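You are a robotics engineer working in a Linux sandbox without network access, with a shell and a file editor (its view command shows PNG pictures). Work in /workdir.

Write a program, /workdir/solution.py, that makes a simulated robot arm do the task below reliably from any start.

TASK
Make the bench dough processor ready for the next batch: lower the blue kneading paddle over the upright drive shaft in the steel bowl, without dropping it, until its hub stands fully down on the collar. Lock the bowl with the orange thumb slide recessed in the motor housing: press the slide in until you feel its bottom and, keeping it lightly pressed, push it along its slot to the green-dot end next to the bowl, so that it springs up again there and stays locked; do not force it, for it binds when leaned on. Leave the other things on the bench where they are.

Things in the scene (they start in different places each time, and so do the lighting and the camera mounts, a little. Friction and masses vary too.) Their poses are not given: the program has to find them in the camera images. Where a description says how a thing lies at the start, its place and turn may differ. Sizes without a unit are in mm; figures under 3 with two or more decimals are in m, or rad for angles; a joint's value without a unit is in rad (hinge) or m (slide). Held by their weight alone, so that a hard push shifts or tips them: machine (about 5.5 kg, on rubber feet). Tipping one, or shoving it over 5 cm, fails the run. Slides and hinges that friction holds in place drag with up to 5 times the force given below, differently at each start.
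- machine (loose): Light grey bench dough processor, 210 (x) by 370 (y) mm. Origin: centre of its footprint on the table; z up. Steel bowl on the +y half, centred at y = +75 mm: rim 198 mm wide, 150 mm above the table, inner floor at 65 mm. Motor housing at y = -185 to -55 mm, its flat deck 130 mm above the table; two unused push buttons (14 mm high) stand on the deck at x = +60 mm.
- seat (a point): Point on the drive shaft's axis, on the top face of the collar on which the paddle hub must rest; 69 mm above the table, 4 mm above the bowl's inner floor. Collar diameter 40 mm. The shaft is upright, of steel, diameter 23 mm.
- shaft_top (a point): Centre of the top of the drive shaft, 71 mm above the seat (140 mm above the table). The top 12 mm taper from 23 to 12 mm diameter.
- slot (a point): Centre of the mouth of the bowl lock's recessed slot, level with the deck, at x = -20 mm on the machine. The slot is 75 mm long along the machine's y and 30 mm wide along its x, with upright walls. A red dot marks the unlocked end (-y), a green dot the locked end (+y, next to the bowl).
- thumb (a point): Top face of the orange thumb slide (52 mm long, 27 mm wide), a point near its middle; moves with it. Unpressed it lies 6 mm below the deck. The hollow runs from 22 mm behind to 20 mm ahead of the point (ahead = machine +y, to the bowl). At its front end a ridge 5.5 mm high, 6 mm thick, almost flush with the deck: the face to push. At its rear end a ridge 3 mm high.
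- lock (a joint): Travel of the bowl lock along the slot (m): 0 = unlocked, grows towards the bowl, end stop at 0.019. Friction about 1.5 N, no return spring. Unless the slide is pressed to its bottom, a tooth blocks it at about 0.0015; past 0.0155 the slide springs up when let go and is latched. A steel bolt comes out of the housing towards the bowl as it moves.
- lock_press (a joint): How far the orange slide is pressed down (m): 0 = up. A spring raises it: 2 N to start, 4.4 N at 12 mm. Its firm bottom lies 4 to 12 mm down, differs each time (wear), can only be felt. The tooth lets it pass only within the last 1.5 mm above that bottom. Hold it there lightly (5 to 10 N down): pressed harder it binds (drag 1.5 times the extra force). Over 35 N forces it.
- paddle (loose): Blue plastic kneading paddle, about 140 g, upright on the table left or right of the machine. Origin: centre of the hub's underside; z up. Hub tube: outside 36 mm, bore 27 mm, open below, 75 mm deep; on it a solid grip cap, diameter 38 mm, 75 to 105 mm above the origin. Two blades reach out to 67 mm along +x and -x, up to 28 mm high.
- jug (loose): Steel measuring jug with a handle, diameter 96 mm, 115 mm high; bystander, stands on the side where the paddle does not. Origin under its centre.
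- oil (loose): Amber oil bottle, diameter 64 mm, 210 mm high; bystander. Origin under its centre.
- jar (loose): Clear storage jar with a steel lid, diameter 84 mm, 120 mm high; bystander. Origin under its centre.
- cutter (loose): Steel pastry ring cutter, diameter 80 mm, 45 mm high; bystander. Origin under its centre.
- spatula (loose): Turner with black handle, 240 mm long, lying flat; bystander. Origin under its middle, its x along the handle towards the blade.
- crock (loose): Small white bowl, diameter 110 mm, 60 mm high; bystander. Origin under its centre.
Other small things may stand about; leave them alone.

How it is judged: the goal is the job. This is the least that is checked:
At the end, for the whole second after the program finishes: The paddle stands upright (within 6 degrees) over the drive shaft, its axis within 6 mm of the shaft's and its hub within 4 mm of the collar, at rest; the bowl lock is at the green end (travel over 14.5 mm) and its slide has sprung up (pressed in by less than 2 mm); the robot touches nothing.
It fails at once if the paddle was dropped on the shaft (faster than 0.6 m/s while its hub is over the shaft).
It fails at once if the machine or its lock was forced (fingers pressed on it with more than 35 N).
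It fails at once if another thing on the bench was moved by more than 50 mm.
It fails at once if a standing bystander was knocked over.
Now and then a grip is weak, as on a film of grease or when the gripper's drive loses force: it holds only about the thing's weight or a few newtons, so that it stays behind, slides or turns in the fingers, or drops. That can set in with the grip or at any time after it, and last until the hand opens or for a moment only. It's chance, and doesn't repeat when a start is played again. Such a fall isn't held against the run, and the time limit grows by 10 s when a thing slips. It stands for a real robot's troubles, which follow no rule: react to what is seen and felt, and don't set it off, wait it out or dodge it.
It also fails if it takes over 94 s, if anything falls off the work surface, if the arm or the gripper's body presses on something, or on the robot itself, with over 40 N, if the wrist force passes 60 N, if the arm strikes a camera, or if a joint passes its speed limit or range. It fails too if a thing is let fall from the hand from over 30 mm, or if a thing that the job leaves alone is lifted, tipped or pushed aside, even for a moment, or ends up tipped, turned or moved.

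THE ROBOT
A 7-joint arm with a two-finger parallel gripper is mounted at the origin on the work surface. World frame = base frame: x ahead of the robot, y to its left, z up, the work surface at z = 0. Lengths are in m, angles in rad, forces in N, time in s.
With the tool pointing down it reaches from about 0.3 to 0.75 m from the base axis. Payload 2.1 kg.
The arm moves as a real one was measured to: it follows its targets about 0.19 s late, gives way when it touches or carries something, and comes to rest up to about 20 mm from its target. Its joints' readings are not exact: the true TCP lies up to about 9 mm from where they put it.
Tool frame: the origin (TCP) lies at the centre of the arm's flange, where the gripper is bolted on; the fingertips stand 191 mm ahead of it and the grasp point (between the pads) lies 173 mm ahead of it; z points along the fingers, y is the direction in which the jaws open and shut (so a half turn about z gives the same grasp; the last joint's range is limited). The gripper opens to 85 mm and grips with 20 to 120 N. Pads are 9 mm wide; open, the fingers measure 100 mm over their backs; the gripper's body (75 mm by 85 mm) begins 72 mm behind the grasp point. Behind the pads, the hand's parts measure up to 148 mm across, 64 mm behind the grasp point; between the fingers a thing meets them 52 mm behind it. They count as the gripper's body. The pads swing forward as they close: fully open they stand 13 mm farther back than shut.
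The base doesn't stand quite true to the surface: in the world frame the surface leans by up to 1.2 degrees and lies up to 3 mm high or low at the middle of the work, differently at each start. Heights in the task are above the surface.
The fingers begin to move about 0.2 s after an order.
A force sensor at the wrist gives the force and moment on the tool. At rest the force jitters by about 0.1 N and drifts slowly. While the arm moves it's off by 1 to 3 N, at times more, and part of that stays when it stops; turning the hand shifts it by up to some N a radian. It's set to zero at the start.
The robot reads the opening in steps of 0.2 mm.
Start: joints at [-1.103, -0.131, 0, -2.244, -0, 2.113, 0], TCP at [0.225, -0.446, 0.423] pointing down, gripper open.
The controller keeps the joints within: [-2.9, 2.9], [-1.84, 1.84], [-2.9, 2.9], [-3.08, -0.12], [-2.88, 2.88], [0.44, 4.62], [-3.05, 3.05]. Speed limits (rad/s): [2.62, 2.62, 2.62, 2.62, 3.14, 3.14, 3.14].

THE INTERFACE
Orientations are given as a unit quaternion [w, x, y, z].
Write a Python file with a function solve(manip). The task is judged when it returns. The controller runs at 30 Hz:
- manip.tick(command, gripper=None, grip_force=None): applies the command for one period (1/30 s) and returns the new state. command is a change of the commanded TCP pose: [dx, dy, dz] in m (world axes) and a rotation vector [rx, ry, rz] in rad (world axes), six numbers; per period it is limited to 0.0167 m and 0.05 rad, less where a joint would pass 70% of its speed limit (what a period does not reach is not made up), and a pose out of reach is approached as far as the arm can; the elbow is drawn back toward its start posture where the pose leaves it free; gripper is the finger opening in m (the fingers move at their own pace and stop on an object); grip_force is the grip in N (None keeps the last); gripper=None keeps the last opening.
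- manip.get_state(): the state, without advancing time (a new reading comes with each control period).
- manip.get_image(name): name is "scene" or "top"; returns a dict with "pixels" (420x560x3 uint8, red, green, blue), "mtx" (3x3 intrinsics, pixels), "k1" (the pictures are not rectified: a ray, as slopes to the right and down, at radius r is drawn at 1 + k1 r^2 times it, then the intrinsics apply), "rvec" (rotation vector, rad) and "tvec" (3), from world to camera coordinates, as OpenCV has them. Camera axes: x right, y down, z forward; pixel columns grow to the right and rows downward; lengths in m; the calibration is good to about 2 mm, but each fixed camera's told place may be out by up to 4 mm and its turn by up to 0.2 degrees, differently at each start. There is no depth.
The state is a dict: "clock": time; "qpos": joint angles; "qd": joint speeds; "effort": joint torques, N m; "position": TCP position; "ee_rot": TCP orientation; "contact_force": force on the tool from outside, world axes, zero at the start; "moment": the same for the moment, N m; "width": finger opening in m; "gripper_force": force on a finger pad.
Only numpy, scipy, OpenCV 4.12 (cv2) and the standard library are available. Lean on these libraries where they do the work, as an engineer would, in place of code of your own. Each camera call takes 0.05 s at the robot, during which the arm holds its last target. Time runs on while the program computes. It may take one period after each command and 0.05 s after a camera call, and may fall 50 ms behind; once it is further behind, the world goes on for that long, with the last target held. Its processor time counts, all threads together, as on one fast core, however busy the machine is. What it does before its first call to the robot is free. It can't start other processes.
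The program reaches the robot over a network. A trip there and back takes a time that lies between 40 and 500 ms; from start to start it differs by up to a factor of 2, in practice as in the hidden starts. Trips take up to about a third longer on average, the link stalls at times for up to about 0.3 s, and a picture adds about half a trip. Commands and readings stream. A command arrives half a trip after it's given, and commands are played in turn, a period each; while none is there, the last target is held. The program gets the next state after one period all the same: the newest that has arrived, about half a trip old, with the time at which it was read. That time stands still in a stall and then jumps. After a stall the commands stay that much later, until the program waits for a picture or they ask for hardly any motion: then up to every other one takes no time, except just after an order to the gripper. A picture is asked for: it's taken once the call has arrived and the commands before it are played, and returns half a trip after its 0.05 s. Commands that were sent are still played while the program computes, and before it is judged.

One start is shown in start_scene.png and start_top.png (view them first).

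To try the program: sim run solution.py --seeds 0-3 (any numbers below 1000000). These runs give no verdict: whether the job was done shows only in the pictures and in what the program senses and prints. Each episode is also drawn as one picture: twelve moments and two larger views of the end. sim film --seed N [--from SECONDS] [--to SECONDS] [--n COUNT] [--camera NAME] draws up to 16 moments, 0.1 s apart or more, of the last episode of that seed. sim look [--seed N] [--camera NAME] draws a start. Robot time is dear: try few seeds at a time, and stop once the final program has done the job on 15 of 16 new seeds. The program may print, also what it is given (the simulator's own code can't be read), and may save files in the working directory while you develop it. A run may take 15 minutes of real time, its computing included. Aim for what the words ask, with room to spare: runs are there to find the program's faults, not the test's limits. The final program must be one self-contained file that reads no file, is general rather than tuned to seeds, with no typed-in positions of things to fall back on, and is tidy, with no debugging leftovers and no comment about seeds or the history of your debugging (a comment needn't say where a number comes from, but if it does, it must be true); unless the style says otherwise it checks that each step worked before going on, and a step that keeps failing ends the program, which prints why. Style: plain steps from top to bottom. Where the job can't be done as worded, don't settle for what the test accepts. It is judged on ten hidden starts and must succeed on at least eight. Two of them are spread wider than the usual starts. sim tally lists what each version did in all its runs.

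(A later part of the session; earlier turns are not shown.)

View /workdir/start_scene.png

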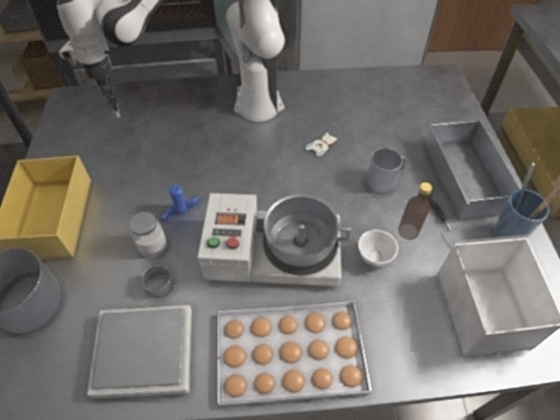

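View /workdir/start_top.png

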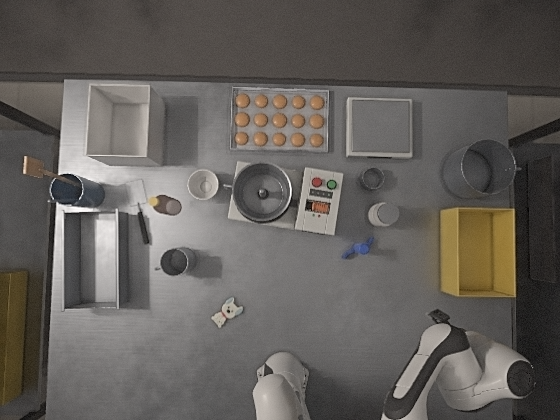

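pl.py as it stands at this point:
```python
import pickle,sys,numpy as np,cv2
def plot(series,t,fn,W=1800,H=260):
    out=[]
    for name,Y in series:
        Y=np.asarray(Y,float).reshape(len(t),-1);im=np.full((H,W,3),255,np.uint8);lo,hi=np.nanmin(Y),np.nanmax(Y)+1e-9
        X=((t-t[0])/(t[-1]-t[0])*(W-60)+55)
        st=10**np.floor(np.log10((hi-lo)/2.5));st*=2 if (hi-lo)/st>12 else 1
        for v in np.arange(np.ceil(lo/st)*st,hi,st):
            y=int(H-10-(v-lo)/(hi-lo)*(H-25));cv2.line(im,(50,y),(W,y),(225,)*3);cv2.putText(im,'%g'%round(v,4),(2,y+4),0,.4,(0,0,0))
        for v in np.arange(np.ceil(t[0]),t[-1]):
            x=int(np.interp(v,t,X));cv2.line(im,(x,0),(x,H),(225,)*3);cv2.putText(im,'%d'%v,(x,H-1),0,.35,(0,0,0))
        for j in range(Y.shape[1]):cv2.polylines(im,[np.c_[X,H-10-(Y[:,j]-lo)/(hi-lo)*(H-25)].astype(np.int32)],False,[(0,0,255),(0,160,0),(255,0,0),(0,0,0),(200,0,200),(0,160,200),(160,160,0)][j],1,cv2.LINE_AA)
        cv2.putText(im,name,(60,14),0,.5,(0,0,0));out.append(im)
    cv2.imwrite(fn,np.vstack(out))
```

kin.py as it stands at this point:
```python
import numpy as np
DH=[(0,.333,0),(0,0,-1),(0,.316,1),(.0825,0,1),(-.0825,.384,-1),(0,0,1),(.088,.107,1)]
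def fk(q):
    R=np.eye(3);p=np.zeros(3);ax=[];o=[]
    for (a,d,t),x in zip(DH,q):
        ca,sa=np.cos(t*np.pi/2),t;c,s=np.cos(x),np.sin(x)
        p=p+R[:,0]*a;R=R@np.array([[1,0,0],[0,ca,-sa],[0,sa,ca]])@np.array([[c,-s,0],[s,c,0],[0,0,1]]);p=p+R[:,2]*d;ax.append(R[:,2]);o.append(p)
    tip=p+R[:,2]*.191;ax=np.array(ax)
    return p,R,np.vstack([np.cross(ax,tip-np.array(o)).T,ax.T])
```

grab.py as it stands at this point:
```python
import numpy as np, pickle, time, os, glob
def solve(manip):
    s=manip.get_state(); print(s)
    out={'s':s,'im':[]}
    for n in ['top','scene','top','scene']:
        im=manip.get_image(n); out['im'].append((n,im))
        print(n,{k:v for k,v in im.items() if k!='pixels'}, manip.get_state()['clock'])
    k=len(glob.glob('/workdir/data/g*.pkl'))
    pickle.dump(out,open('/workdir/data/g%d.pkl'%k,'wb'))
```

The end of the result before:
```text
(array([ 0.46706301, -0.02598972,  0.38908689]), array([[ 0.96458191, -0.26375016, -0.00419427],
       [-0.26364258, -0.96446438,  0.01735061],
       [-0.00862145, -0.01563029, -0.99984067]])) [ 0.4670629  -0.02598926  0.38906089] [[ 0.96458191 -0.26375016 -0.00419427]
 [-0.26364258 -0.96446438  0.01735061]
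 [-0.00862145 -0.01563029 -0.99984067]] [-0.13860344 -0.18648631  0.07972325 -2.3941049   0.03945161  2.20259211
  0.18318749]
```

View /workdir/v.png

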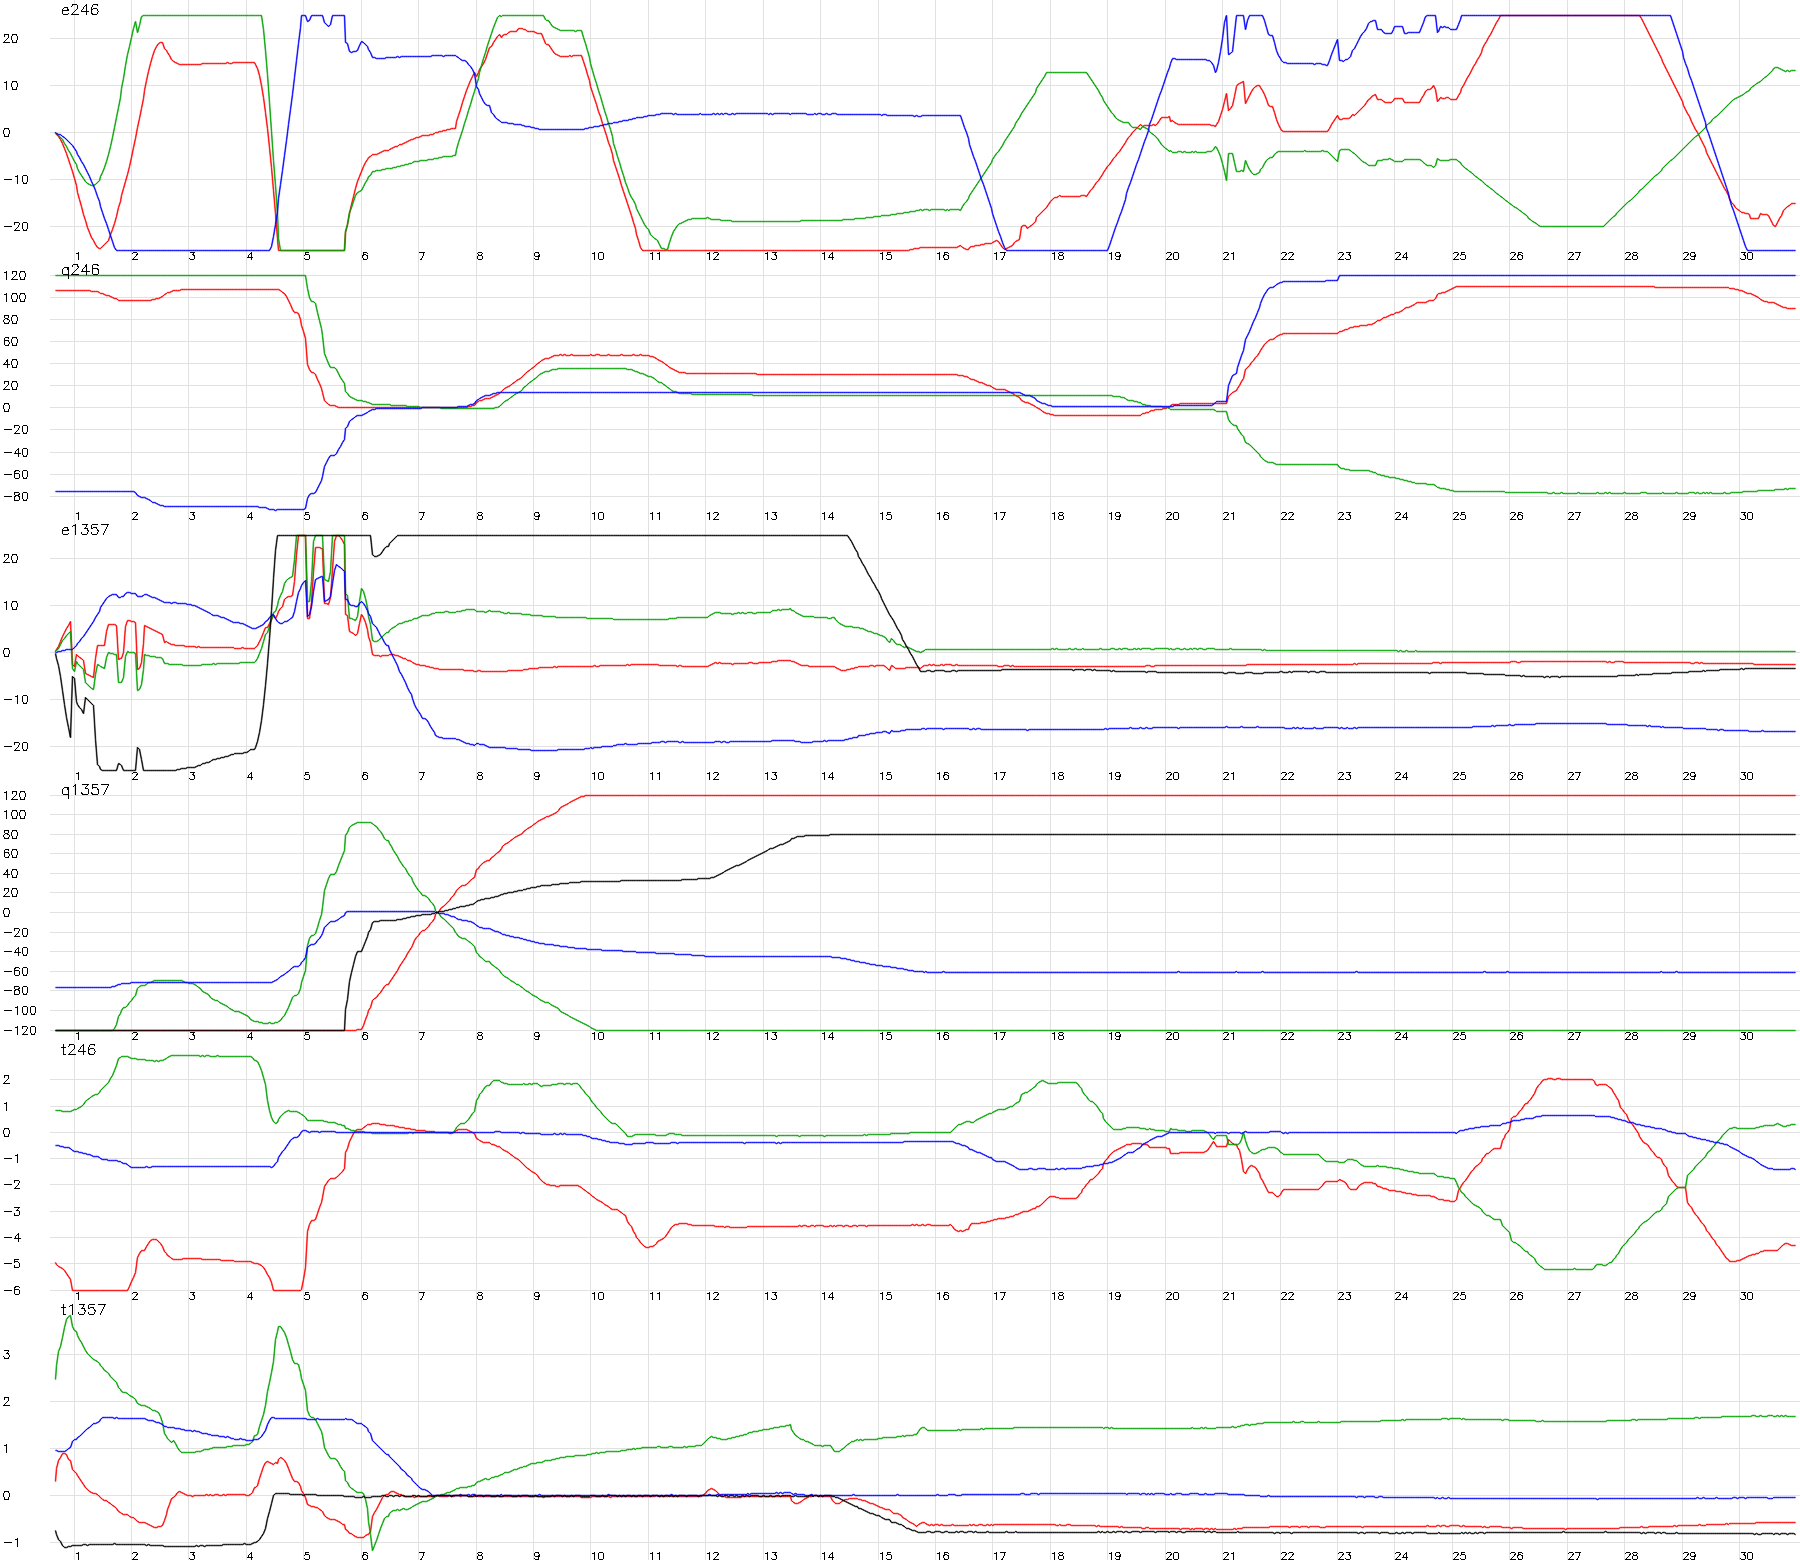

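```bash
cd /workdir; cat > t4.py <<'E'
from pl import *;from kin import *
from scipy.spatial.transform import Rotation as Ro
from scipy.optimize import least_squares
L,I,m=pickle.load(open('data/e1.pkl','rb'))
np.set_printoptions(suppress=True,precision=3,linewidth=160)
for D in (12,14,16,18):
  rows=[]
  for i in range(230,len(L)):
    l=L[i];c=L[i-D];J=fk(l['qpos'])[2];Jf=J.copy();z=l['Rm'][:,2]*.191;Jf[:3]-=np.cross(J[3:].T,z).T
    e=np.r_[c['cmd']-l['tip'],Ro.from_matrix(c['R']@l['Rm'].T).as_rotvec()];dq=np.linalg.pinv(J)@e
    if np.abs(l['qd']).max()<.08 and abs(i/30-21.3)>.8: rows.append((Jf,dq,l['effort'],l['qpos'],l['qd'],l['contact_force']))
  A=[];b=[]
  for Jf,dq,T,q,qd,F in rows:
    for n,j in enumerate((1,3,5)):
      r=np.zeros(2+3+12+3);r[0]=(Jf[:3].T@Jf[:3]@dq)[j];r[1]=(Jf[3:].T@Jf[3:]@dq)[j];r[2+n]=dq[j];r[5+4*n:9+4*n]=np.r_[1,q[1::2]];r[17+n]=qd[j];A.append(r);b.append(T[j])
  x,res,_,_=np.linalg.lstsq(np.array(A),np.array(b));print(D,x[:5],x[17:],np.sqrt(res/len(b)))
Kq=np.array([40,30,50,25,35,25,10.]);out=[]
for i in range(16,len(L)):
    l=L[i];c=L[i-16];J=fk(l['qpos'])[2];Jf=J.copy();z=l['Rm'][:,2]*.191;Jf[:3]-=np.cross(J[3:].T,z).T
    e=np.r_[c['cmd']-l['tip'],Ro.from_matrix(c['R']@l['Rm'].T).as_rotvec()];dq=np.linalg.pinv(J)@e
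    out.append((np.diag(Kq)+Jf.T@np.diag([400]*3+[15]*3)@Jf)@dq)
out=np.clip(out,-2.5,2.5);t=np.arange(16,len(L))/30;V=np.clip([l['qd'] for l in L[16:]],-.1,.1)
plot([('t246',out[:,1::2]),('v',V[:,1::2]),('t1357',out[:,::2]),('v',V[:,::2])],t,'v.png',H=300)
E
python3 t4.py
```

View /workdir/v.png

```text
12 [285.291 -81.107  44.498  36.831  21.819] [-30.188 -27.014  -2.824] [0.328]
14 [313.049 -88.719  41.965  36.912  23.113] [-26.359 -24.452  -2.079] [0.261]
16 [340.36  -90.444  39.177  35.801  24.347] [-21.591 -20.231  -1.322] [0.196]
18 [366.136 -85.247  36.296  33.253  25.474] [-15.958 -14.344  -0.562] [0.141]
```

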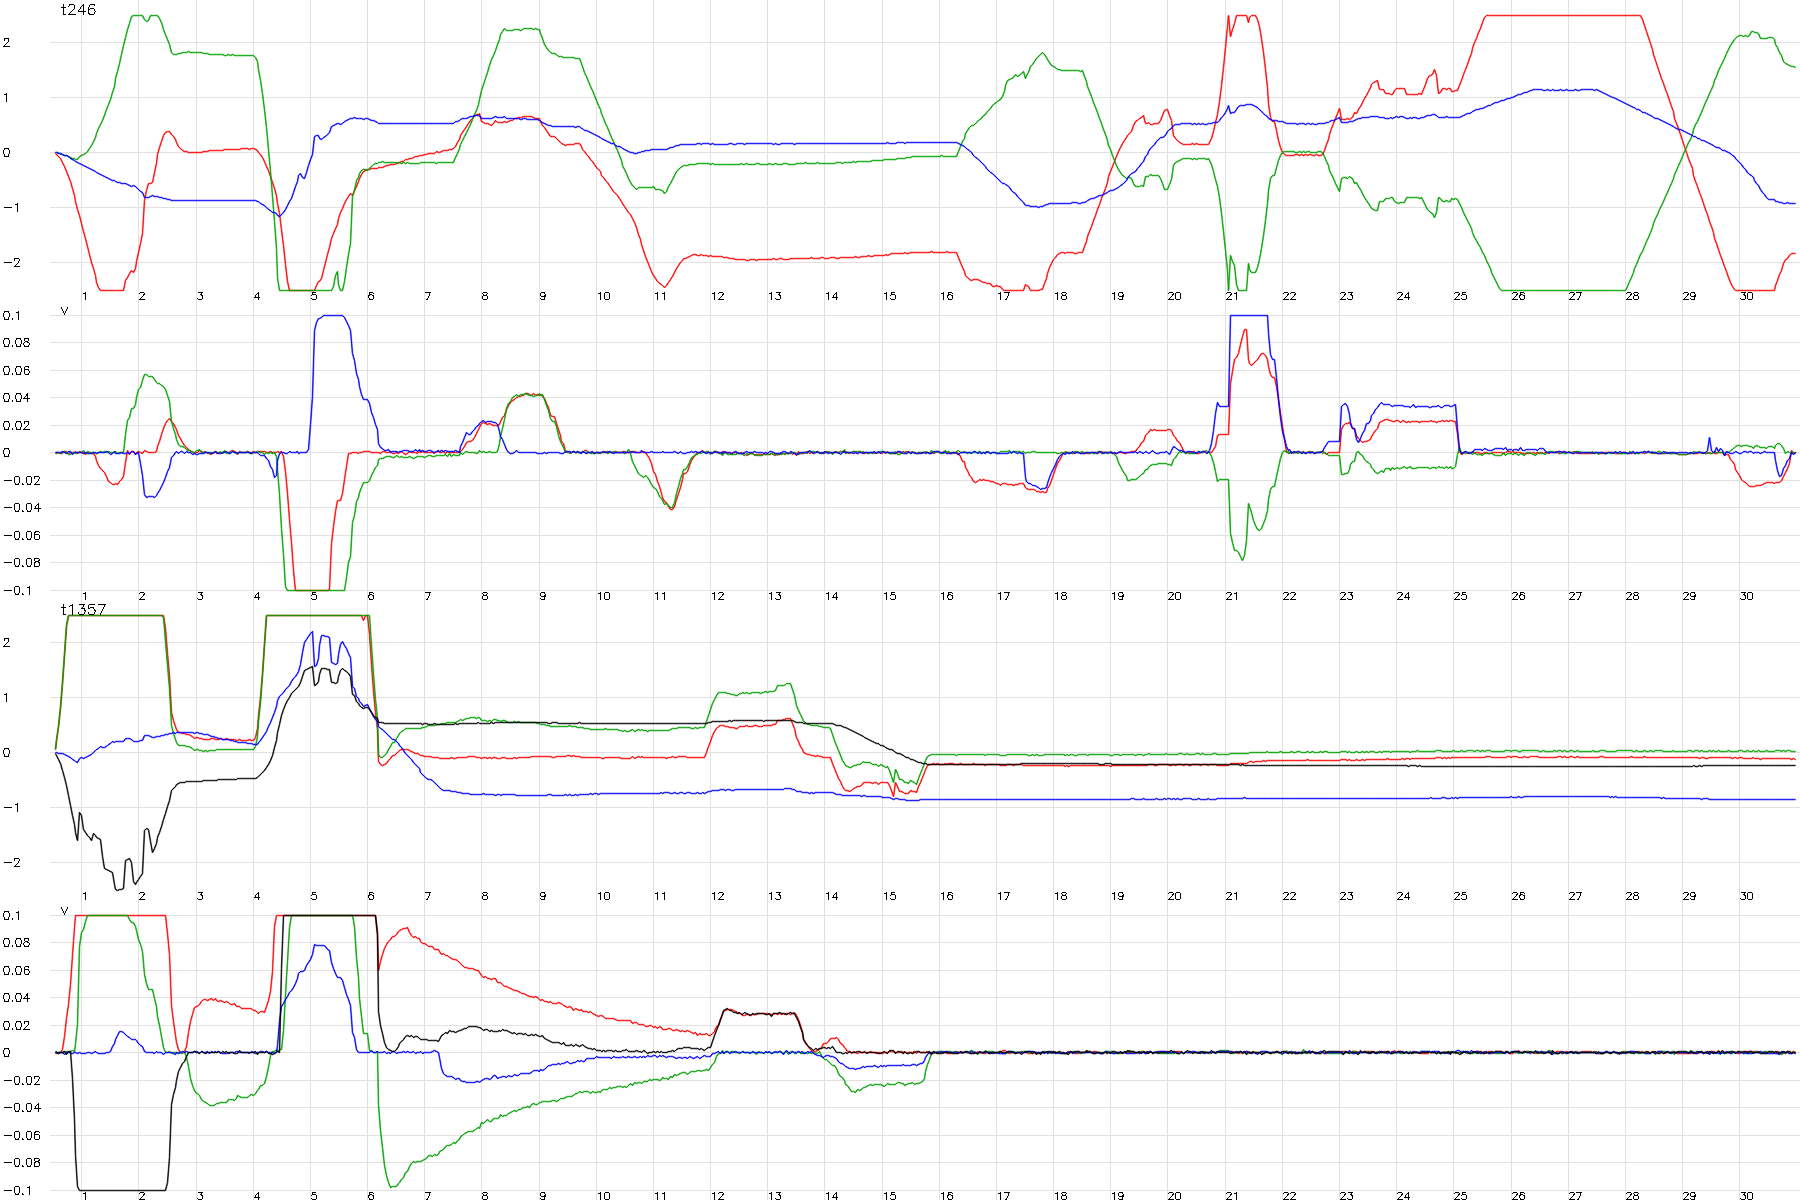

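```bash
cd /workdir; cat > solution.py <<'E'
"""Put the kneading paddle on the dough processor's shaft, then lock the bowl.

Units are m, rad, N and s. The arm is steered by the point between its shut fingertips.
"""
from collections import deque
from itertools import product

import cv2
import numpy as np
from scipy.ndimage import gaussian_filter1d, map_coordinates
from scipy.optimize import approx_fprime, least_squares
from scipy.spatial.transform import Rotation

cv2.setNumThreads(1)

UP = np.array([0.0, 0.0, 1.0])

# The machine, in its own frame.
DECK = 0.130
SEAT = np.array([0.0, 0.075, 0.069])
SHAFT_TOP = np.array([0.0, 0.075, 0.140])
BARE_DECK = np.array([-0.068, -0.125, DECK])
THUMB = np.array([-0.020, -0.1255, 0.124])
RIDGE_AHEAD = 0.020
LOCK_TRAVEL = 0.019
MARKS = np.array([[0.06, -0.151, 0.144], [0.06, -0.100, 0.144], THUMB])  # green, red, orange

# The paddle and the hand.
PADDLE_HEIGHT = 0.105
TIP_AHEAD = 0.191        # from the flange
TIP_ON_PADDLE = 0.068    # height of the fingertips above the hub's underside
OPENING = 0.072
GRIP_FORCE = 70.0
CLEAR_HEIGHT = 0.230     # above everything on the bench


class Failure(Exception):
    """A step did not work."""


def turn(rotvec):
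    return cv2.Rodrigues(np.asarray(rotvec, float))[0]


def yawed(angle):
    return turn([0, 0, angle])


def nearest_half_turn(angle, near):
    return near + (angle - near + np.pi / 2) % np.pi - np.pi / 2


def ring(radius, z, start=0.0, stop=2 * np.pi, count=20):
    angle = np.linspace(start, stop, count, endpoint=False)
    return np.c_[radius * np.cos(angle), radius * np.sin(angle), np.full(count, z)]


# ---------------------------------------------------------------- pictures

class Camera:
    """A camera's geometry, optionally corrected by a shift and a turn of its mount."""

    def __init__(self, shot, correction=np.zeros(6)):
        told = turn(shot["rvec"])
        self.mtx, self.k1 = np.array(shot["mtx"]), shot["k1"]
        self.centre = -told.T @ shot["tvec"] + correction[:3]
        self.rot = told @ turn(correction[3:])

    def project(self, points):
        p = (points - self.centre) @ self.rot.T
        slope = p[..., :2] / p[..., 2:]
        slope = slope * (1 + self.k1 * (slope ** 2).sum(-1, keepdims=True))
        return slope @ self.mtx[:2, :2].T + self.mtx[:2, 2]

    def at_height(self, pixel, z):
        slope = cv2.undistortPoints(np.array([[pixel]], float), self.mtx, np.array([self.k1, 0, 0, 0]))
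        ray = self.rot.T @ np.append(slope, 1)
        return self.centre + ray * (z - self.centre[2]) / ray[2]


def balanced(shot):
    """The picture with the light's tint taken out, so that the steel bench is grey."""
    rgb = shot["pixels"].astype(np.float32)
    h, w = rgb.shape[:2]
    bench = np.median(rgb[h // 3:3 * h // 4:3, w // 4:3 * w // 4:3].reshape(-1, 3), 0)
    return rgb * (bench.mean() / bench)


def greyscale(shot):
    return cv2.cvtColor(shot["pixels"], cv2.COLOR_RGB2GRAY).astype(np.float32)


def blueness(shot):
    rgb = balanced(shot)
    return np.maximum(rgb[..., 2] - np.maximum(rgb[..., 0], rgb[..., 1]), -2)


def colour_blobs(shot, hues, saturation, areas=(20, 300)):
    """Pixel centres of the patches whose hue (degrees) and area lie in the given ranges."""
    rgb = cv2.GaussianBlur(balanced(shot), (0, 0), 0.7)
    hue, sat, value = cv2.split(cv2.cvtColor(rgb, cv2.COLOR_RGB2HSV))
    mask = ((hue - hues[0]) % 360 < hues[1] - hues[0]) & (sat > saturation) & (value > 35)
    _, _, stats, centres = cv2.connectedComponentsWithStats(mask.astype(np.uint8))
    return [c for s, c in zip(stats[1:], centres[1:]) if areas[0] <= s[cv2.CC_STAT_AREA] <= areas[1]]


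# ---------------------------------------------------------------- finding the paddle

def paddle_parts():
    """The paddle as convex pieces: tube, cap, and two blades of two slabs each."""
    parts = [np.r_[ring(0.018, 0), ring(0.018, 0.075)], np.r_[ring(0.019, 0.075), ring(0.019, PADDLE_HEIGHT)]]
    slabs = ((0.017, 0.042, 0.028), (0.042, 0.064 + 0.010j, 0.024))
    for side, (start, end, top) in product((1, -1), slabs):
        across = 0.0053j * (end - start) / abs(end - start)
        corners = side * np.array([start + across, start - across, end + across, end - across])
        parts.append(np.array([[c.real, c.imag, z] for c in corners for z in (0.005, top)]))
    return parts


class PaddleView:
    """Compares the blue in a patch of a picture with the paddle's silhouette."""
    PARTS = paddle_parts()
    SIZE = 64

    def __init__(self, blue, camera, middle):
        self.camera = camera
        centre = camera.project(middle).round().astype(int)
        self.corner = np.clip(centre - self.SIZE // 2, 0, np.array(blue.shape[::-1]) - self.SIZE)
        self.blue = blue[self.corner[1]:, self.corner[0]:][:self.SIZE, :self.SIZE]
        self.u, self.v = np.meshgrid(*[np.linspace(-1, 1, self.SIZE, dtype=np.float32)] * 2)
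        self.visible = np.ones_like(self.blue)

    def draw(self, shapes):
        canvas = np.zeros((4 * self.SIZE,) * 2, np.uint8)
        for shape in shapes:
            corners = ((self.camera.project(shape) - self.corner) * 4 + 1.5) * 16
            cv2.fillConvexPoly(canvas, cv2.convexHull(corners.round().astype(np.int32)), 255, shift=4)
        small = cv2.resize(canvas, (self.SIZE,) * 2, interpolation=cv2.INTER_AREA)
        return cv2.GaussianBlur(small.astype(np.float32) / 255, (0, 0), 1.9)

    def detail(self, image):
        """High-passed, to be rid of the paddle's soft reflections in the steel."""
        return ((image - cv2.GaussianBlur(image, (0, 0), 3)) * self.visible).ravel().astype(float)

    def misfit(self, origin, rot):
        """What is left of the patch once the best-shaded silhouette is taken from it."""
        body = self.draw([origin + part @ rot.T for part in self.PARTS])
        cap = self.draw([origin + ring(0.019, PADDLE_HEIGHT) @ rot.T])
        basis = np.stack([self.detail(b) for b in (body, cap, body * self.u, body * self.v)], 1)
        seen = self.detail(self.blue)
        return seen - basis @ np.linalg.solve(basis.T @ basis + np.diag([1e-3, 0.1, 0.01, 0.01]), basis.T @ seen)

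    def fit(self, pose_of, starts, steps):
        """Best parameters for pose_of, and the share of the patch that they explain."""
        start = min(starts, key=lambda p: (self.misfit(*pose_of(p)) ** 2).sum())

        def residual(p):
            return self.misfit(*pose_of(start + p * steps))

        def slopes(p):
            return (approx_fprime(p, residual, 1.0) + approx_fprime(p, residual, -1.0)) / 2

        fit = least_squares(residual, np.zeros(len(steps)), slopes, loss="soft_l1", f_scale=1.5,
                            x_scale=5, ftol=1e-3, max_nfev=12)
        return start + fit.x * steps, 1 - (fit.fun ** 2).sum() / ((self.detail(self.blue) ** 2).sum() + 1e-9)

    def fit_upright(self, origins, yaws):
        """Origin, yaw and match of an upright paddle at the height of the given first guesses."""
        z = origins[0][2]
        found, match = self.fit(lambda p: (np.r_[p[:2], z], yawed(p[2])),
                                [np.r_[o[:2], a] for o in origins for a in yaws], np.array([0.001, 0.001, 0.03]))
        return np.r_[found[:2], z], found[2], match


ANY_YAW = np.arange(0, np.pi, np.pi / 12)


def sight_paddle(shots, cameras):
    """Where each camera sees the paddle standing on the bench: (origin, yaw, match) per camera."""
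    blue = blueness(shots[0])
    cap = cameras[0].at_height(cv2.minMaxLoc(cv2.GaussianBlur(blue, (0, 0), 3))[3], 0.09)
    guess = cap * [1, 1, 0]
    above = PaddleView(blue, cameras[0], guess + 0.05 * UP).fit_upright([guess], ANY_YAW)
    view = PaddleView(blueness(shots[1]), cameras[1], above[0] + 0.05 * UP)
    return above, view.fit_upright([above[0] + [dx, 0, 0] for dx in (-0.008, 0, 0.008)], [above[1]])


# ---------------------------------------------------------------- finding the machine

def machine_edges():
    """Points on the machine's edges, each with the direction in which it gets brighter."""
    edges = []
    # The deck, the lamp panel and the slot's frame: centre, half sizes, +1 if dark inside.
    for centre, half, sign in (((0, -0.120), (0.105, 0.065), -1), ((0.025, -0.1212), (0.011, 0.038), 1),
                               ((-0.020, -0.1168), (0.0197, 0.0407), 1)):
        for axis, side in product((0, 1), (1, -1)):
            out, along, length = side * np.eye(3)[axis], np.eye(3)[1 - axis], half[1 - axis]
            for s in np.linspace(-1, 1, max(2, int(length / 0.004))) * (length - 0.007):
                edges.append(np.r_[np.r_[centre, DECK] + half[axis] * out + s * along, sign * out])
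    # The inside of the bowl's rim, and the dark collar.
    for radius, z, count in ((0.0925, 0.150, 40), (0.0205, SEAT[2], 12)):
        edges += [np.r_[p + [*SEAT[:2], z], p / radius] for p in ring(radius, 0, count=count)]
    return np.hsplit(np.array(edges), 2)


def rough_machine(shot):
    """The machine's x, y and yaw from its two buttons and the slide."""
    camera = Camera(shot)
    colours = ((95, 170), 0.16), ((-20, 9), 0.3), ((10, 40), 0.35)
    spots = [[camera.at_height(c, mark[2]) @ [1, 1j, 0] for c in colour_blobs(shot, *colour)]
             for colour, mark in zip(colours, MARKS)]
    model = MARKS @ [1, 1j, 0]
    best, pose = 0.012, None
    for seen in map(np.array, product(*spots)):
        yaw = np.angle(np.vdot(model - model.mean(), seen - seen.mean()))
        origin = seen - model * np.exp(1j * yaw)
        if origin.std() < best:
            best, pose = origin.std(), [origin.mean().real, origin.mean().imag, yaw]
    if pose is None:
        raise Failure("the machine's buttons and slide are not to be seen")
    return pose


def find_edges(grey, camera, points, brighter, reach):
    """Searches across each expected edge; gives which were found, their pixels and normals."""
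    at = camera.project(points)
    along = camera.project(points + 1e-3 * np.cross(brighter, UP)) - at
    normal = along[:, ::-1] * [1, -1] / np.linalg.norm(along, axis=1, keepdims=True)
    normal *= np.sign(((camera.project(points + 1e-3 * brighter) - at) * normal).sum(1, keepdims=True))
    steps = np.arange(-reach - 1, reach + 1.01, 0.1)
    line = at[:, None] + steps[:, None] * normal[:, None]
    profile = map_coordinates(grey, [line[..., 1], line[..., 0]], order=1, mode="nearest")
    slope = 10 * gaussian_filter1d(profile, 6, order=1, mode="nearest")[:, 10:-10]
    peak = slope.argmax(1)
    found = (slope.max(1) > 4) & (peak > 0) & (peak < slope.shape[1] - 1)
    return found, at + steps[10 + peak, None] * normal, normal


class Bench:
    """The machine, the paddle, the surface's lean and the cameras' mounts, fitted together."""
    # Expected size of the surface's height and lean, and of each mount's shift and turn.
    SPREAD = np.r_[0.002, 0.01, 0.01, ([0.003] * 3 + [0.002] * 3) * 2]

    def __init__(self, shots):
        self.shots = shots
        told = [Camera(shot) for shot in shots]
        sightings = sight_paddle(shots, told)
        if sightings[0][2] < 0.6:
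            raise Failure("no upright paddle is to be seen")
        self.paddle_yaw = sightings[0][1]
        paddle_pixels = [c.project(s[0] + 0.05 * UP) for c, s in zip(told, sightings)]
        paddle_weights = [1 / 0.2 if s[2] > 0.85 else 1 / 0.8 if s[2] > 0.6 else 0 for s in sightings]
        points, brighter = machine_edges()
        greys = [greyscale(shot) for shot in shots]

        def residual(p):
            self.adopt(p)
            out = [p[5:] / self.SPREAD]
            for camera, (found, at, normal), pixel, weight in zip(self.cameras, edges, paddle_pixels, paddle_weights):
                out.append(((camera.project(self.place(points)) - at) * normal).sum(1)[found] / 0.8)
                out.append((camera.project(self.paddle + 0.05 * self.rot[:, 2]) - pixel) * weight)
            return np.concatenate(out)

        p = np.r_[rough_machine(shots[0]), sightings[0][0][:2], np.zeros(len(self.SPREAD))]
        self.adopt(p)
        for reach in (5, 3, 1.5):
            edges = [find_edges(grey, camera, self.place(points), brighter @ self.rot.T, reach)
                     for grey, camera in zip(greys, self.cameras)]
            p = least_squares(residual, p, loss="soft_l1", x_scale=0.002, ftol=1e-4).x
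            self.adopt(p)
        if min(found.mean() for found, _, _ in edges) < 0.5:
            raise Failure("the machine's outline does not match the pictures")

    def adopt(self, p):
        self.yaw = p[2]
        self.origin = np.r_[p[:2], p[5]]
        self.rot = turn([p[6], p[7], 0]) @ yawed(self.yaw)
        self.paddle = self.on_surface(p[3:5])
        self.cameras = [Camera(shot, c) for shot, c in zip(self.shots, (p[8:14], p[14:20]))]

    def place(self, points):
        """From the machine's frame to the world."""
        return self.origin + points @ self.rot.T

    def local(self, point):
        return (point - self.origin) @ self.rot

    def on_surface(self, xy):
        return np.r_[xy[:2], self.origin[2] - (xy[:2] - self.origin[:2]) @ self.rot[:2, 2] / self.rot[2, 2]]


# ---------------------------------------------------------------- the arm

LINKS = ((0, 0.333, 0), (0, 0, -1), (0, 0.316, 1), (0.0825, 0, 1), (-0.0825, 0.384, -1), (0, 0, 1), (0.088, 0.107, 1))
JOINT_STIFFNESS = np.diag([40.0, 30, 50, 25, 35, 25, 10])
TOOL_STIFFNESS = np.diag([400.0] * 3 + [15.0] * 3)
JOINT_FRICTION = np.array([0.2, 0.8, 0.2, 0.78, 0.0, 0.6, 0.0])   # N m, the part that is offset
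CONTACT_STIFFNESS = 900.0
RATE = 30


def jacobian(angles):
    """The flange's Jacobian; LINKS holds modified Denavit-Hartenberg a, d and quarter turns."""
    rot, at, axes, origins = np.eye(3), np.zeros(3), [], []
    for (a, d, twist), angle in zip(LINKS, angles):
        at = at + a * rot[:, 0]
        rot = rot @ turn([twist * np.pi / 2, 0, 0]) @ yawed(angle)
        at = at + d * rot[:, 2]
        axes.append(rot[:, 2])
        origins.append(at)
    return np.vstack([np.cross(axes, at - np.array(origins)).T, np.transpose(axes)])


def pointing_down(yaw):
    return yawed(yaw) @ np.diag([1.0, -1.0, -1.0])


def rotvec(rot):
    return Rotation.from_matrix(rot).as_rotvec()


class Arm:
    """Steers the fingertips, allowing for the link's delay and for friction in the joints."""

    def __init__(self, manip):
        self.manip = manip
        self.forces = deque(maxlen=6)
        self.read(manip.get_state())
        self.sent = self.asked = np.array(self.state["position"]), self.rot
        self.goal, self.goal_rot = self.tip, self.rot
        self.trim = np.zeros(3)       # added to the goal, for the arm's sag
        self.sliding = np.zeros(7)    # the way each joint last moved, -1 to 1
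        self.tare = np.zeros(3)
        self.lag = RATE               # periods from a command to the reading that shows its effect
        self.history = deque([(self.goal, self.trim)] * 2 * RATE, maxlen=2 * RATE)
        self.opening = None

    def read(self, state):
        self.state = state
        self.rot = Rotation.from_quat(state["ee_rot"], scalar_first=True).as_matrix()
        self.tip = state["position"] + TIP_AHEAD * self.rot[:, 2]
        self.forces.append(np.array(state["contact_force"]))

    @property
    def force(self):
        return np.mean(list(self.forces)[-3:], 0) - self.tare

    @property
    def yaw(self):
        return np.arctan2(self.goal_rot[1, 0], self.goal_rot[0, 0])

    def zero_force(self):
        self.tare = np.mean(self.forces, 0)

    def look(self, name):
        return self.manip.get_image(name)

    def first_look(self):
        """A picture from each camera. A picture takes one and a half trips, which tells the lag."""
        top = self.look("top")
        before = self.manip.get_state()["clock"]
        scene = self.look("scene")
        self.read(self.manip.get_state())
        trip = np.clip((self.state["clock"] - before - 0.05) / 1.5, 0.04, 0.6)
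        self.lag = round((1.15 * trip + 0.27) * RATE)
        return top, scene

    def step(self, track=(0, 0, 0), touching=False):
        """One period. Along the axes in track, the trim closes the gap to the goal."""
        old_goal, old_trim = self.history[-self.lag]
        wanted = np.clip(old_trim + old_goal - self.tip, -0.025, 0.025)
        self.trim = self.trim + 0.1 * np.multiply(track, wanted - self.trim)
        self.history.append((self.goal, self.trim))
        flange = self.goal + self.trim - TIP_AHEAD * self.goal_rot[:, 2]

        jac = jacobian(self.state["qpos"])
        if not touching:
            motion = np.r_[flange - self.asked[0], rotvec(self.goal_rot @ self.asked[1].T)]
            self.sliding = np.clip(self.sliding + np.linalg.pinv(jac) @ motion / 0.0015, -1, 1)
        self.asked = flange, self.goal_rot
        lead = jac @ np.linalg.solve(JOINT_STIFFNESS + jac.T @ TOOL_STIFFNESS @ jac, JOINT_FRICTION * self.sliding)

        shift = flange + lead[:3] - self.sent[0]
        twist = rotvec(turn(lead[3:]) @ self.goal_rot @ self.sent[1].T)
        shift *= min(1, 0.015 / (np.linalg.norm(shift) + 1e-9))
        twist *= min(1, 0.045 / (np.linalg.norm(twist) + 1e-9))
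        self.sent = self.sent[0] + shift, turn(twist) @ self.sent[1]
        self.read(self.manip.tick(np.r_[shift, twist], self.opening, GRIP_FORCE))

    def wait(self, seconds=0.0, **how):
        """Until the readings have caught up with the commands, and then the given time."""
        for _ in range(self.lag + round(seconds * RATE)):
            self.step(**how)

    def move(self, goal, rot=None, speed=0.25, track=(0, 0, 0), stop=lambda: False):
        """A smooth straight move at the given mean speed. False if stop cut it short."""
        start, start_rot = self.goal, self.goal_rot
        twist = np.zeros(3) if rot is None else rotvec(rot @ start_rot.T)
        seconds = max(np.linalg.norm(goal - start) / speed, np.linalg.norm(twist) / 0.8) + 0.25
        for u in np.linspace(0, 1, round(seconds * RATE) + 1)[1:]:
            u = u * u * (3 - 2 * u)
            self.goal, self.goal_rot = start + u * (goal - start), turn(u * twist) @ start_rot
            self.step(track)
            if stop():
                return False
        return True

    def settle(self, tolerance=0.0012, track=(1, 1, 1)):
        """Trims until the fingertips rest at the goal."""
        self.wait()
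        for _ in range(2 * RATE):
            if np.linalg.norm((self.tip - self.goal) * track) < tolerance:
                break
            self.step(track)
        if np.linalg.norm((self.tip - self.goal) * track) > 0.012:
            raise Failure("the arm does not reach its goal")

    def press(self, direction, force, speed):
        """Shifts the goal by one period's worth towards pressing along direction with force."""
        under_way = (self.goal - self.history[-self.lag][0]) @ direction
        missing = (force + self.force @ direction) / CONTACT_STIFFNESS - under_way
        self.goal = self.goal + direction * np.clip(0.2 * missing, -speed / RATE, speed / RATE)

    def feel_down(self, force, lowest, track=(0, 0, 0), speed=0.02):
        """Goes down until something firm bears the force. False if nothing does above lowest."""
        heights = deque(maxlen=8)
        for _ in range(12 * RATE):
            self.press(-UP, force, speed)
            self.step(np.multiply(track, self.force[2] < 1.2))
            heights.append(self.tip[2])
            if self.force[2] > 0.8 * force and len(heights) == 8 and np.ptp(heights) < 0.0005:
                return True
            if self.tip[2] < lowest:
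                break
        return False

    def set_opening(self, width):
        """Opens or shuts the fingers and waits until they have stopped."""
        self.opening = width
        self.wait(0.1)
        widths = deque(maxlen=7)
        for _ in range(2 * RATE):
            self.step()
            widths.append(self.state["width"])
            if len(widths) == 7 and np.ptp(widths) < 0.0005:
                break

    def rise(self, height, speed=0.2):
        self.move(np.r_[self.goal[:2], max(height, self.goal[2])], speed=speed)

    def holds_paddle(self):
        return 0.030 < self.state["width"] < 0.042


# ---------------------------------------------------------------- the steps

def pick_paddle(arm, bench):
    grasp = bench.paddle + TIP_ON_PADDLE * UP
    yaw = nearest_half_turn(bench.paddle_yaw + np.pi / 2, np.arctan2(grasp[1], grasp[0]) / 2)
    arm.opening = OPENING
    arm.move(np.r_[grasp[:2], CLEAR_HEIGHT], pointing_down(yaw))
    arm.move(grasp + 0.065 * UP, speed=0.15)
    arm.settle(0.002)
    arm.zero_force()
    arm.move(grasp, speed=0.06, track=(1, 1, 0))
    arm.settle()
    arm.look("scene")
    arm.zero_force()
    arm.set_opening(0.0)
    print("grip", arm.state["clock"], arm.state["width"], arm.state["gripper_force"], arm.force, arm.tip - grasp)
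    arm.look("scene")
    return (bench.paddle - arm.tip) @ arm.rot, arm.rot.T @ yawed(bench.paddle_yaw)


def fit_paddle(arm, bench, hub, attitude):
    top = bench.place(SHAFT_TOP)
    arm.rise(CLEAR_HEIGHT + TIP_ON_PADDLE)
    blades = arm.goal_rot @ attitude[:, 0]
    yaw = nearest_half_turn(arm.yaw + np.pi / 2 - np.arctan2(blades[1], blades[0]), 0)
    arm.move(np.r_[top[:2], CLEAR_HEIGHT + TIP_ON_PADDLE], pointing_down(yaw))
    arm.move(top + (0.025 + TIP_ON_PADDLE) * UP, speed=0.12)
    arm.settle(0.002)
    shot = arm.look("scene")
    guess = arm.tip + arm.rot @ hub
    view = PaddleView(blueness(shot), bench.cameras[1], guess + 0.03 * UP)
    view.visible = 1 - view.draw([np.r_[ring(0.04, 0.095), ring(0.04, 0.15)] + guess])
    blades = arm.rot @ attitude[:, 0]
    seen, _, match = view.fit_upright([guess + [dx, dy, 0] for dx, dy in product((-0.008, 0, 0.008), repeat=2)], [np.arctan2(blades[1], blades[0])])
    print("held", arm.state["clock"], seen - guess, match, seen - top)
    hang = seen - arm.tip
    arm.zero_force()
    arm.move(top - hang + 0.010 * UP, speed=0.05, track=(1, 1, 0))
    arm.settle(track=(1, 1, 0))
    arm.look("scene")
    arm.feel_down(7, (top - hang)[2] - 0.012, track=(1, 1, 0))
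    print("tip", arm.state["clock"], arm.tip + hang - top, arm.force)
    if arm.force[2] > 5:
        raise Failure("missed the shaft")
    arm.move(np.r_[arm.goal[:2], (bench.place(SEAT) - hang)[2] + 0.006], speed=0.04, stop=lambda: arm.force[2] > 10)
    ok = arm.feel_down(7, (bench.place(SEAT) - hang)[2] - 0.012)
    print("seat", arm.state["clock"], ok, arm.tip + hang - bench.place(SEAT), arm.force)
    offset = arm.tip + hang - bench.place(SEAT)
    arm.set_opening(OPENING)
    arm.rise(CLEAR_HEIGHT)
    return guess - seen + offset


def lock_bowl(arm, bench, offset):
    ahead = bench.rot[:, 1]
    spot = bench.place(BARE_DECK)
    arm.move(np.r_[spot[:2], CLEAR_HEIGHT], pointing_down(bench.yaw))
    arm.opening = 0.0
    arm.move(spot + 0.022 * UP, speed=0.12)
    arm.settle(0.003)
    arm.zero_force()
    ok = arm.feel_down(7, spot[2] - 0.02, track=(1, 1, 0))
    print("deck", arm.state["clock"], ok, arm.tip - spot, arm.force)
    arm.look("scene")
    offset = np.r_[offset[:2], arm.tip[2] - spot[2]]
    arm.rise(arm.tip[2] + 0.018, speed=0.08)
    thumb = bench.place(THUMB) + offset
    arm.move(thumb + 0.022 * UP, speed=0.1)
    arm.move(thumb + 0.012 * UP, speed=0.05)
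    arm.settle(track=(1, 1, 0))
    arm.zero_force()
    ok = arm.feel_down(7.5, thumb[2] - 0.02, track=(1, 1, 0))
    print("bottom", arm.state["clock"], ok, arm.tip - thumb, arm.force)
    arm.look("scene")
    along = deque(maxlen=12)
    for _ in range(10 * RATE):
        arm.press(-UP, 7.5, 0.01)
        arm.press(ahead, 14, 0.015)
        arm.step(touching=True)
        along.append(arm.tip @ ahead)
        if -arm.force @ ahead > 12 and np.ptp(along) < 0.0005:
            break
    print("end", arm.state["clock"], (arm.tip - thumb) @ bench.rot, arm.force @ bench.rot)
    arm.look("scene")
    for _ in range(arm.lag):
        arm.press(ahead, 4, 0.03)
        arm.step(touching=True)
    arm.rise(thumb[2] + 0.02, speed=0.05)
    arm.rise(CLEAR_HEIGHT)
    arm.wait()
    arm.look("scene")


def solve(manip):
    np.set_printoptions(precision=4, suppress=True)
    arm = Arm(manip)
    try:
        bench = Bench(arm.first_look())
        print("lag", arm.lag, bench.origin, bench.rot[:, 2], bench.paddle)
        offset = fit_paddle(arm, bench, *pick_paddle(arm, bench))
        lock_bowl(arm, bench, offset)
    except Failure as failure:
        print("Stopped:", failure)
E
cat > wrap.txt <<'E'

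import pickle as _pk, glob as _gl, sys as _sys
_solve=solve
class _P:
    def __init__(s,m): s.m=m;s.L=[];s.I=[]
    def get_state(s): return s.m.get_state()
    def get_image(s,n):
        im=s.m.get_image(n);s.I.append((n,len(s.L),im));return im
    def tick(s,c,g=None,f=None):
        st=s.m.tick(c,g,f);a=_sys._getframe(1).f_locals['self']
        s.L.append(dict(st,goal=a.goal,trim=a.trim,tare=a.tare,sent=a.sent[0],lag=a.lag,grot=a.goal_rot,sl=a.sliding));return st
def solve(manip):
    p=_P(manip)
    try:_solve(p)
    finally:
        k=len(_gl.glob('/workdir/data/r*.pkl'));_pk.dump((p.L,p.I),open('/workdir/data/r%d.pkl'%k,'wb'));print('log',k)
E
cat > t5.py <<'E'
from solution import *
import pickle,time
np.set_printoptions(precision=4, suppress=True,linewidth=170)
for i in range(12):
    d=pickle.load(open('data/g%d.pkl'%i,'rb'));shots=[d['im'][k][1] for k in (0,1)]
    t=time.time();b=Bench(shots);t=time.time()-t;s=sight_paddle(shots,b.cameras)
    b2=Bench([d['im'][k][1] for k in (2,3)])
    print(i,round(t,2),b.origin,b.rot[:2,2],b.paddle,np.round([s[0][2],s[1][2]],2),(b2.place(SHAFT_TOP)-b.place(SHAFT_TOP))*1e3,(b2.paddle-b.paddle)*1e3)
E
OMP_NUM_THREADS=1 python3 t5.py
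```

```text
0 0.41 [0.5634 0.0702 0.0024] [0.0021 0.0009] [ 0.4    -0.3236  0.0031] [0.93 0.92] [-0.0269  0.0854 -0.1338] [-0.0648 -0.0971  0.1817]
1 0.36 [ 0.6385 -0.0373 -0.0012] [0.0188 0.0107] [ 0.5248 -0.3542  0.0044] [0.94 0.79] [ 0.2195 -0.0321  0.477 ] [-0.0894  0.1999 -0.4076]
2 0.34 [ 0.6019 -0.0297  0.0001] [0.0003 0.004 ] [ 0.4459 -0.2763  0.0012] [0.92 0.86] [-0.1974  0.0449 -0.1424] [-0.1867  0.0149  0.0507]
3 0.4 [0.571  0.0819 0.0014] [0.0137 0.0197] [ 0.4083 -0.4155  0.0134] [0.92 0.84] [-0.0088 -0.0198  0.0147] [ 0.1574 -0.0718 -0.3286]
4 0.47 [0.5194 0.0335 0.    ] [-0.0111  0.0105] [ 0.4935 -0.3346  0.0036] [0.91 0.84] [ 0.1362  0.0199 -0.1024] [0.2494 0.335  0.2845]
5 0.31 [ 0.5917 -0.0741  0.0017] [0.0113 0.0089] [0.3984 0.3483 0.0001] [0.86 0.81] [ 0.0235 -0.0393 -0.0855] [ 0.606   0.1203 -0.6162]
6 0.37 [ 0.5418 -0.0854  0.0005] [ 0.0065 -0.0062] [0.4684 0.2946 0.0033] [0.92 0.88] [-0.1567 -0.0403  0.0854] [ 0.3941 -0.0087  0.5637]
7 0.3 [ 0.6426 -0.0588  0.0012] [-0.0063  0.004 ] [ 0.4647 -0.2806  0.001 ] [0.95 0.88] [ 0.5052 -0.0162  0.1772] [ 0.473  -0.0376 -0.0939]
8 0.34 [ 0.5323  0.0469 -0.    ] [0.0019 0.0141] [ 0.5224  0.477  -0.0061] [0.91 0.86] [ 0.2835 -0.0217  0.0236] [ 0.404  -0.0336 -0.1011]
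9 0.35 [ 0.6024 -0.0095  0.0006] [0.0146 0.0108] [ 0.3933 -0.4237  0.0081] [0.91 0.83] [-0.2269  0.0037 -0.1178] [-1.296   0.1509  0.3032]
10 0.36 [ 0.6317  0.0045 -0.0008] [0.0148 0.0157] [ 0.5228  0.2821 -0.0036] [0.9  0.86] [0.325  0.1314 0.0349] [-0.3121  0.0125 -0.37  ]
11 0.41 [ 0.5304  0.0957 -0.0014] [0.0047 0.0187] [ 0.2884  0.3047 -0.0042] [0.91 0.93] [0.0747 0.1781 0.11  ] [0.0048 0.4618 0.0721]
```

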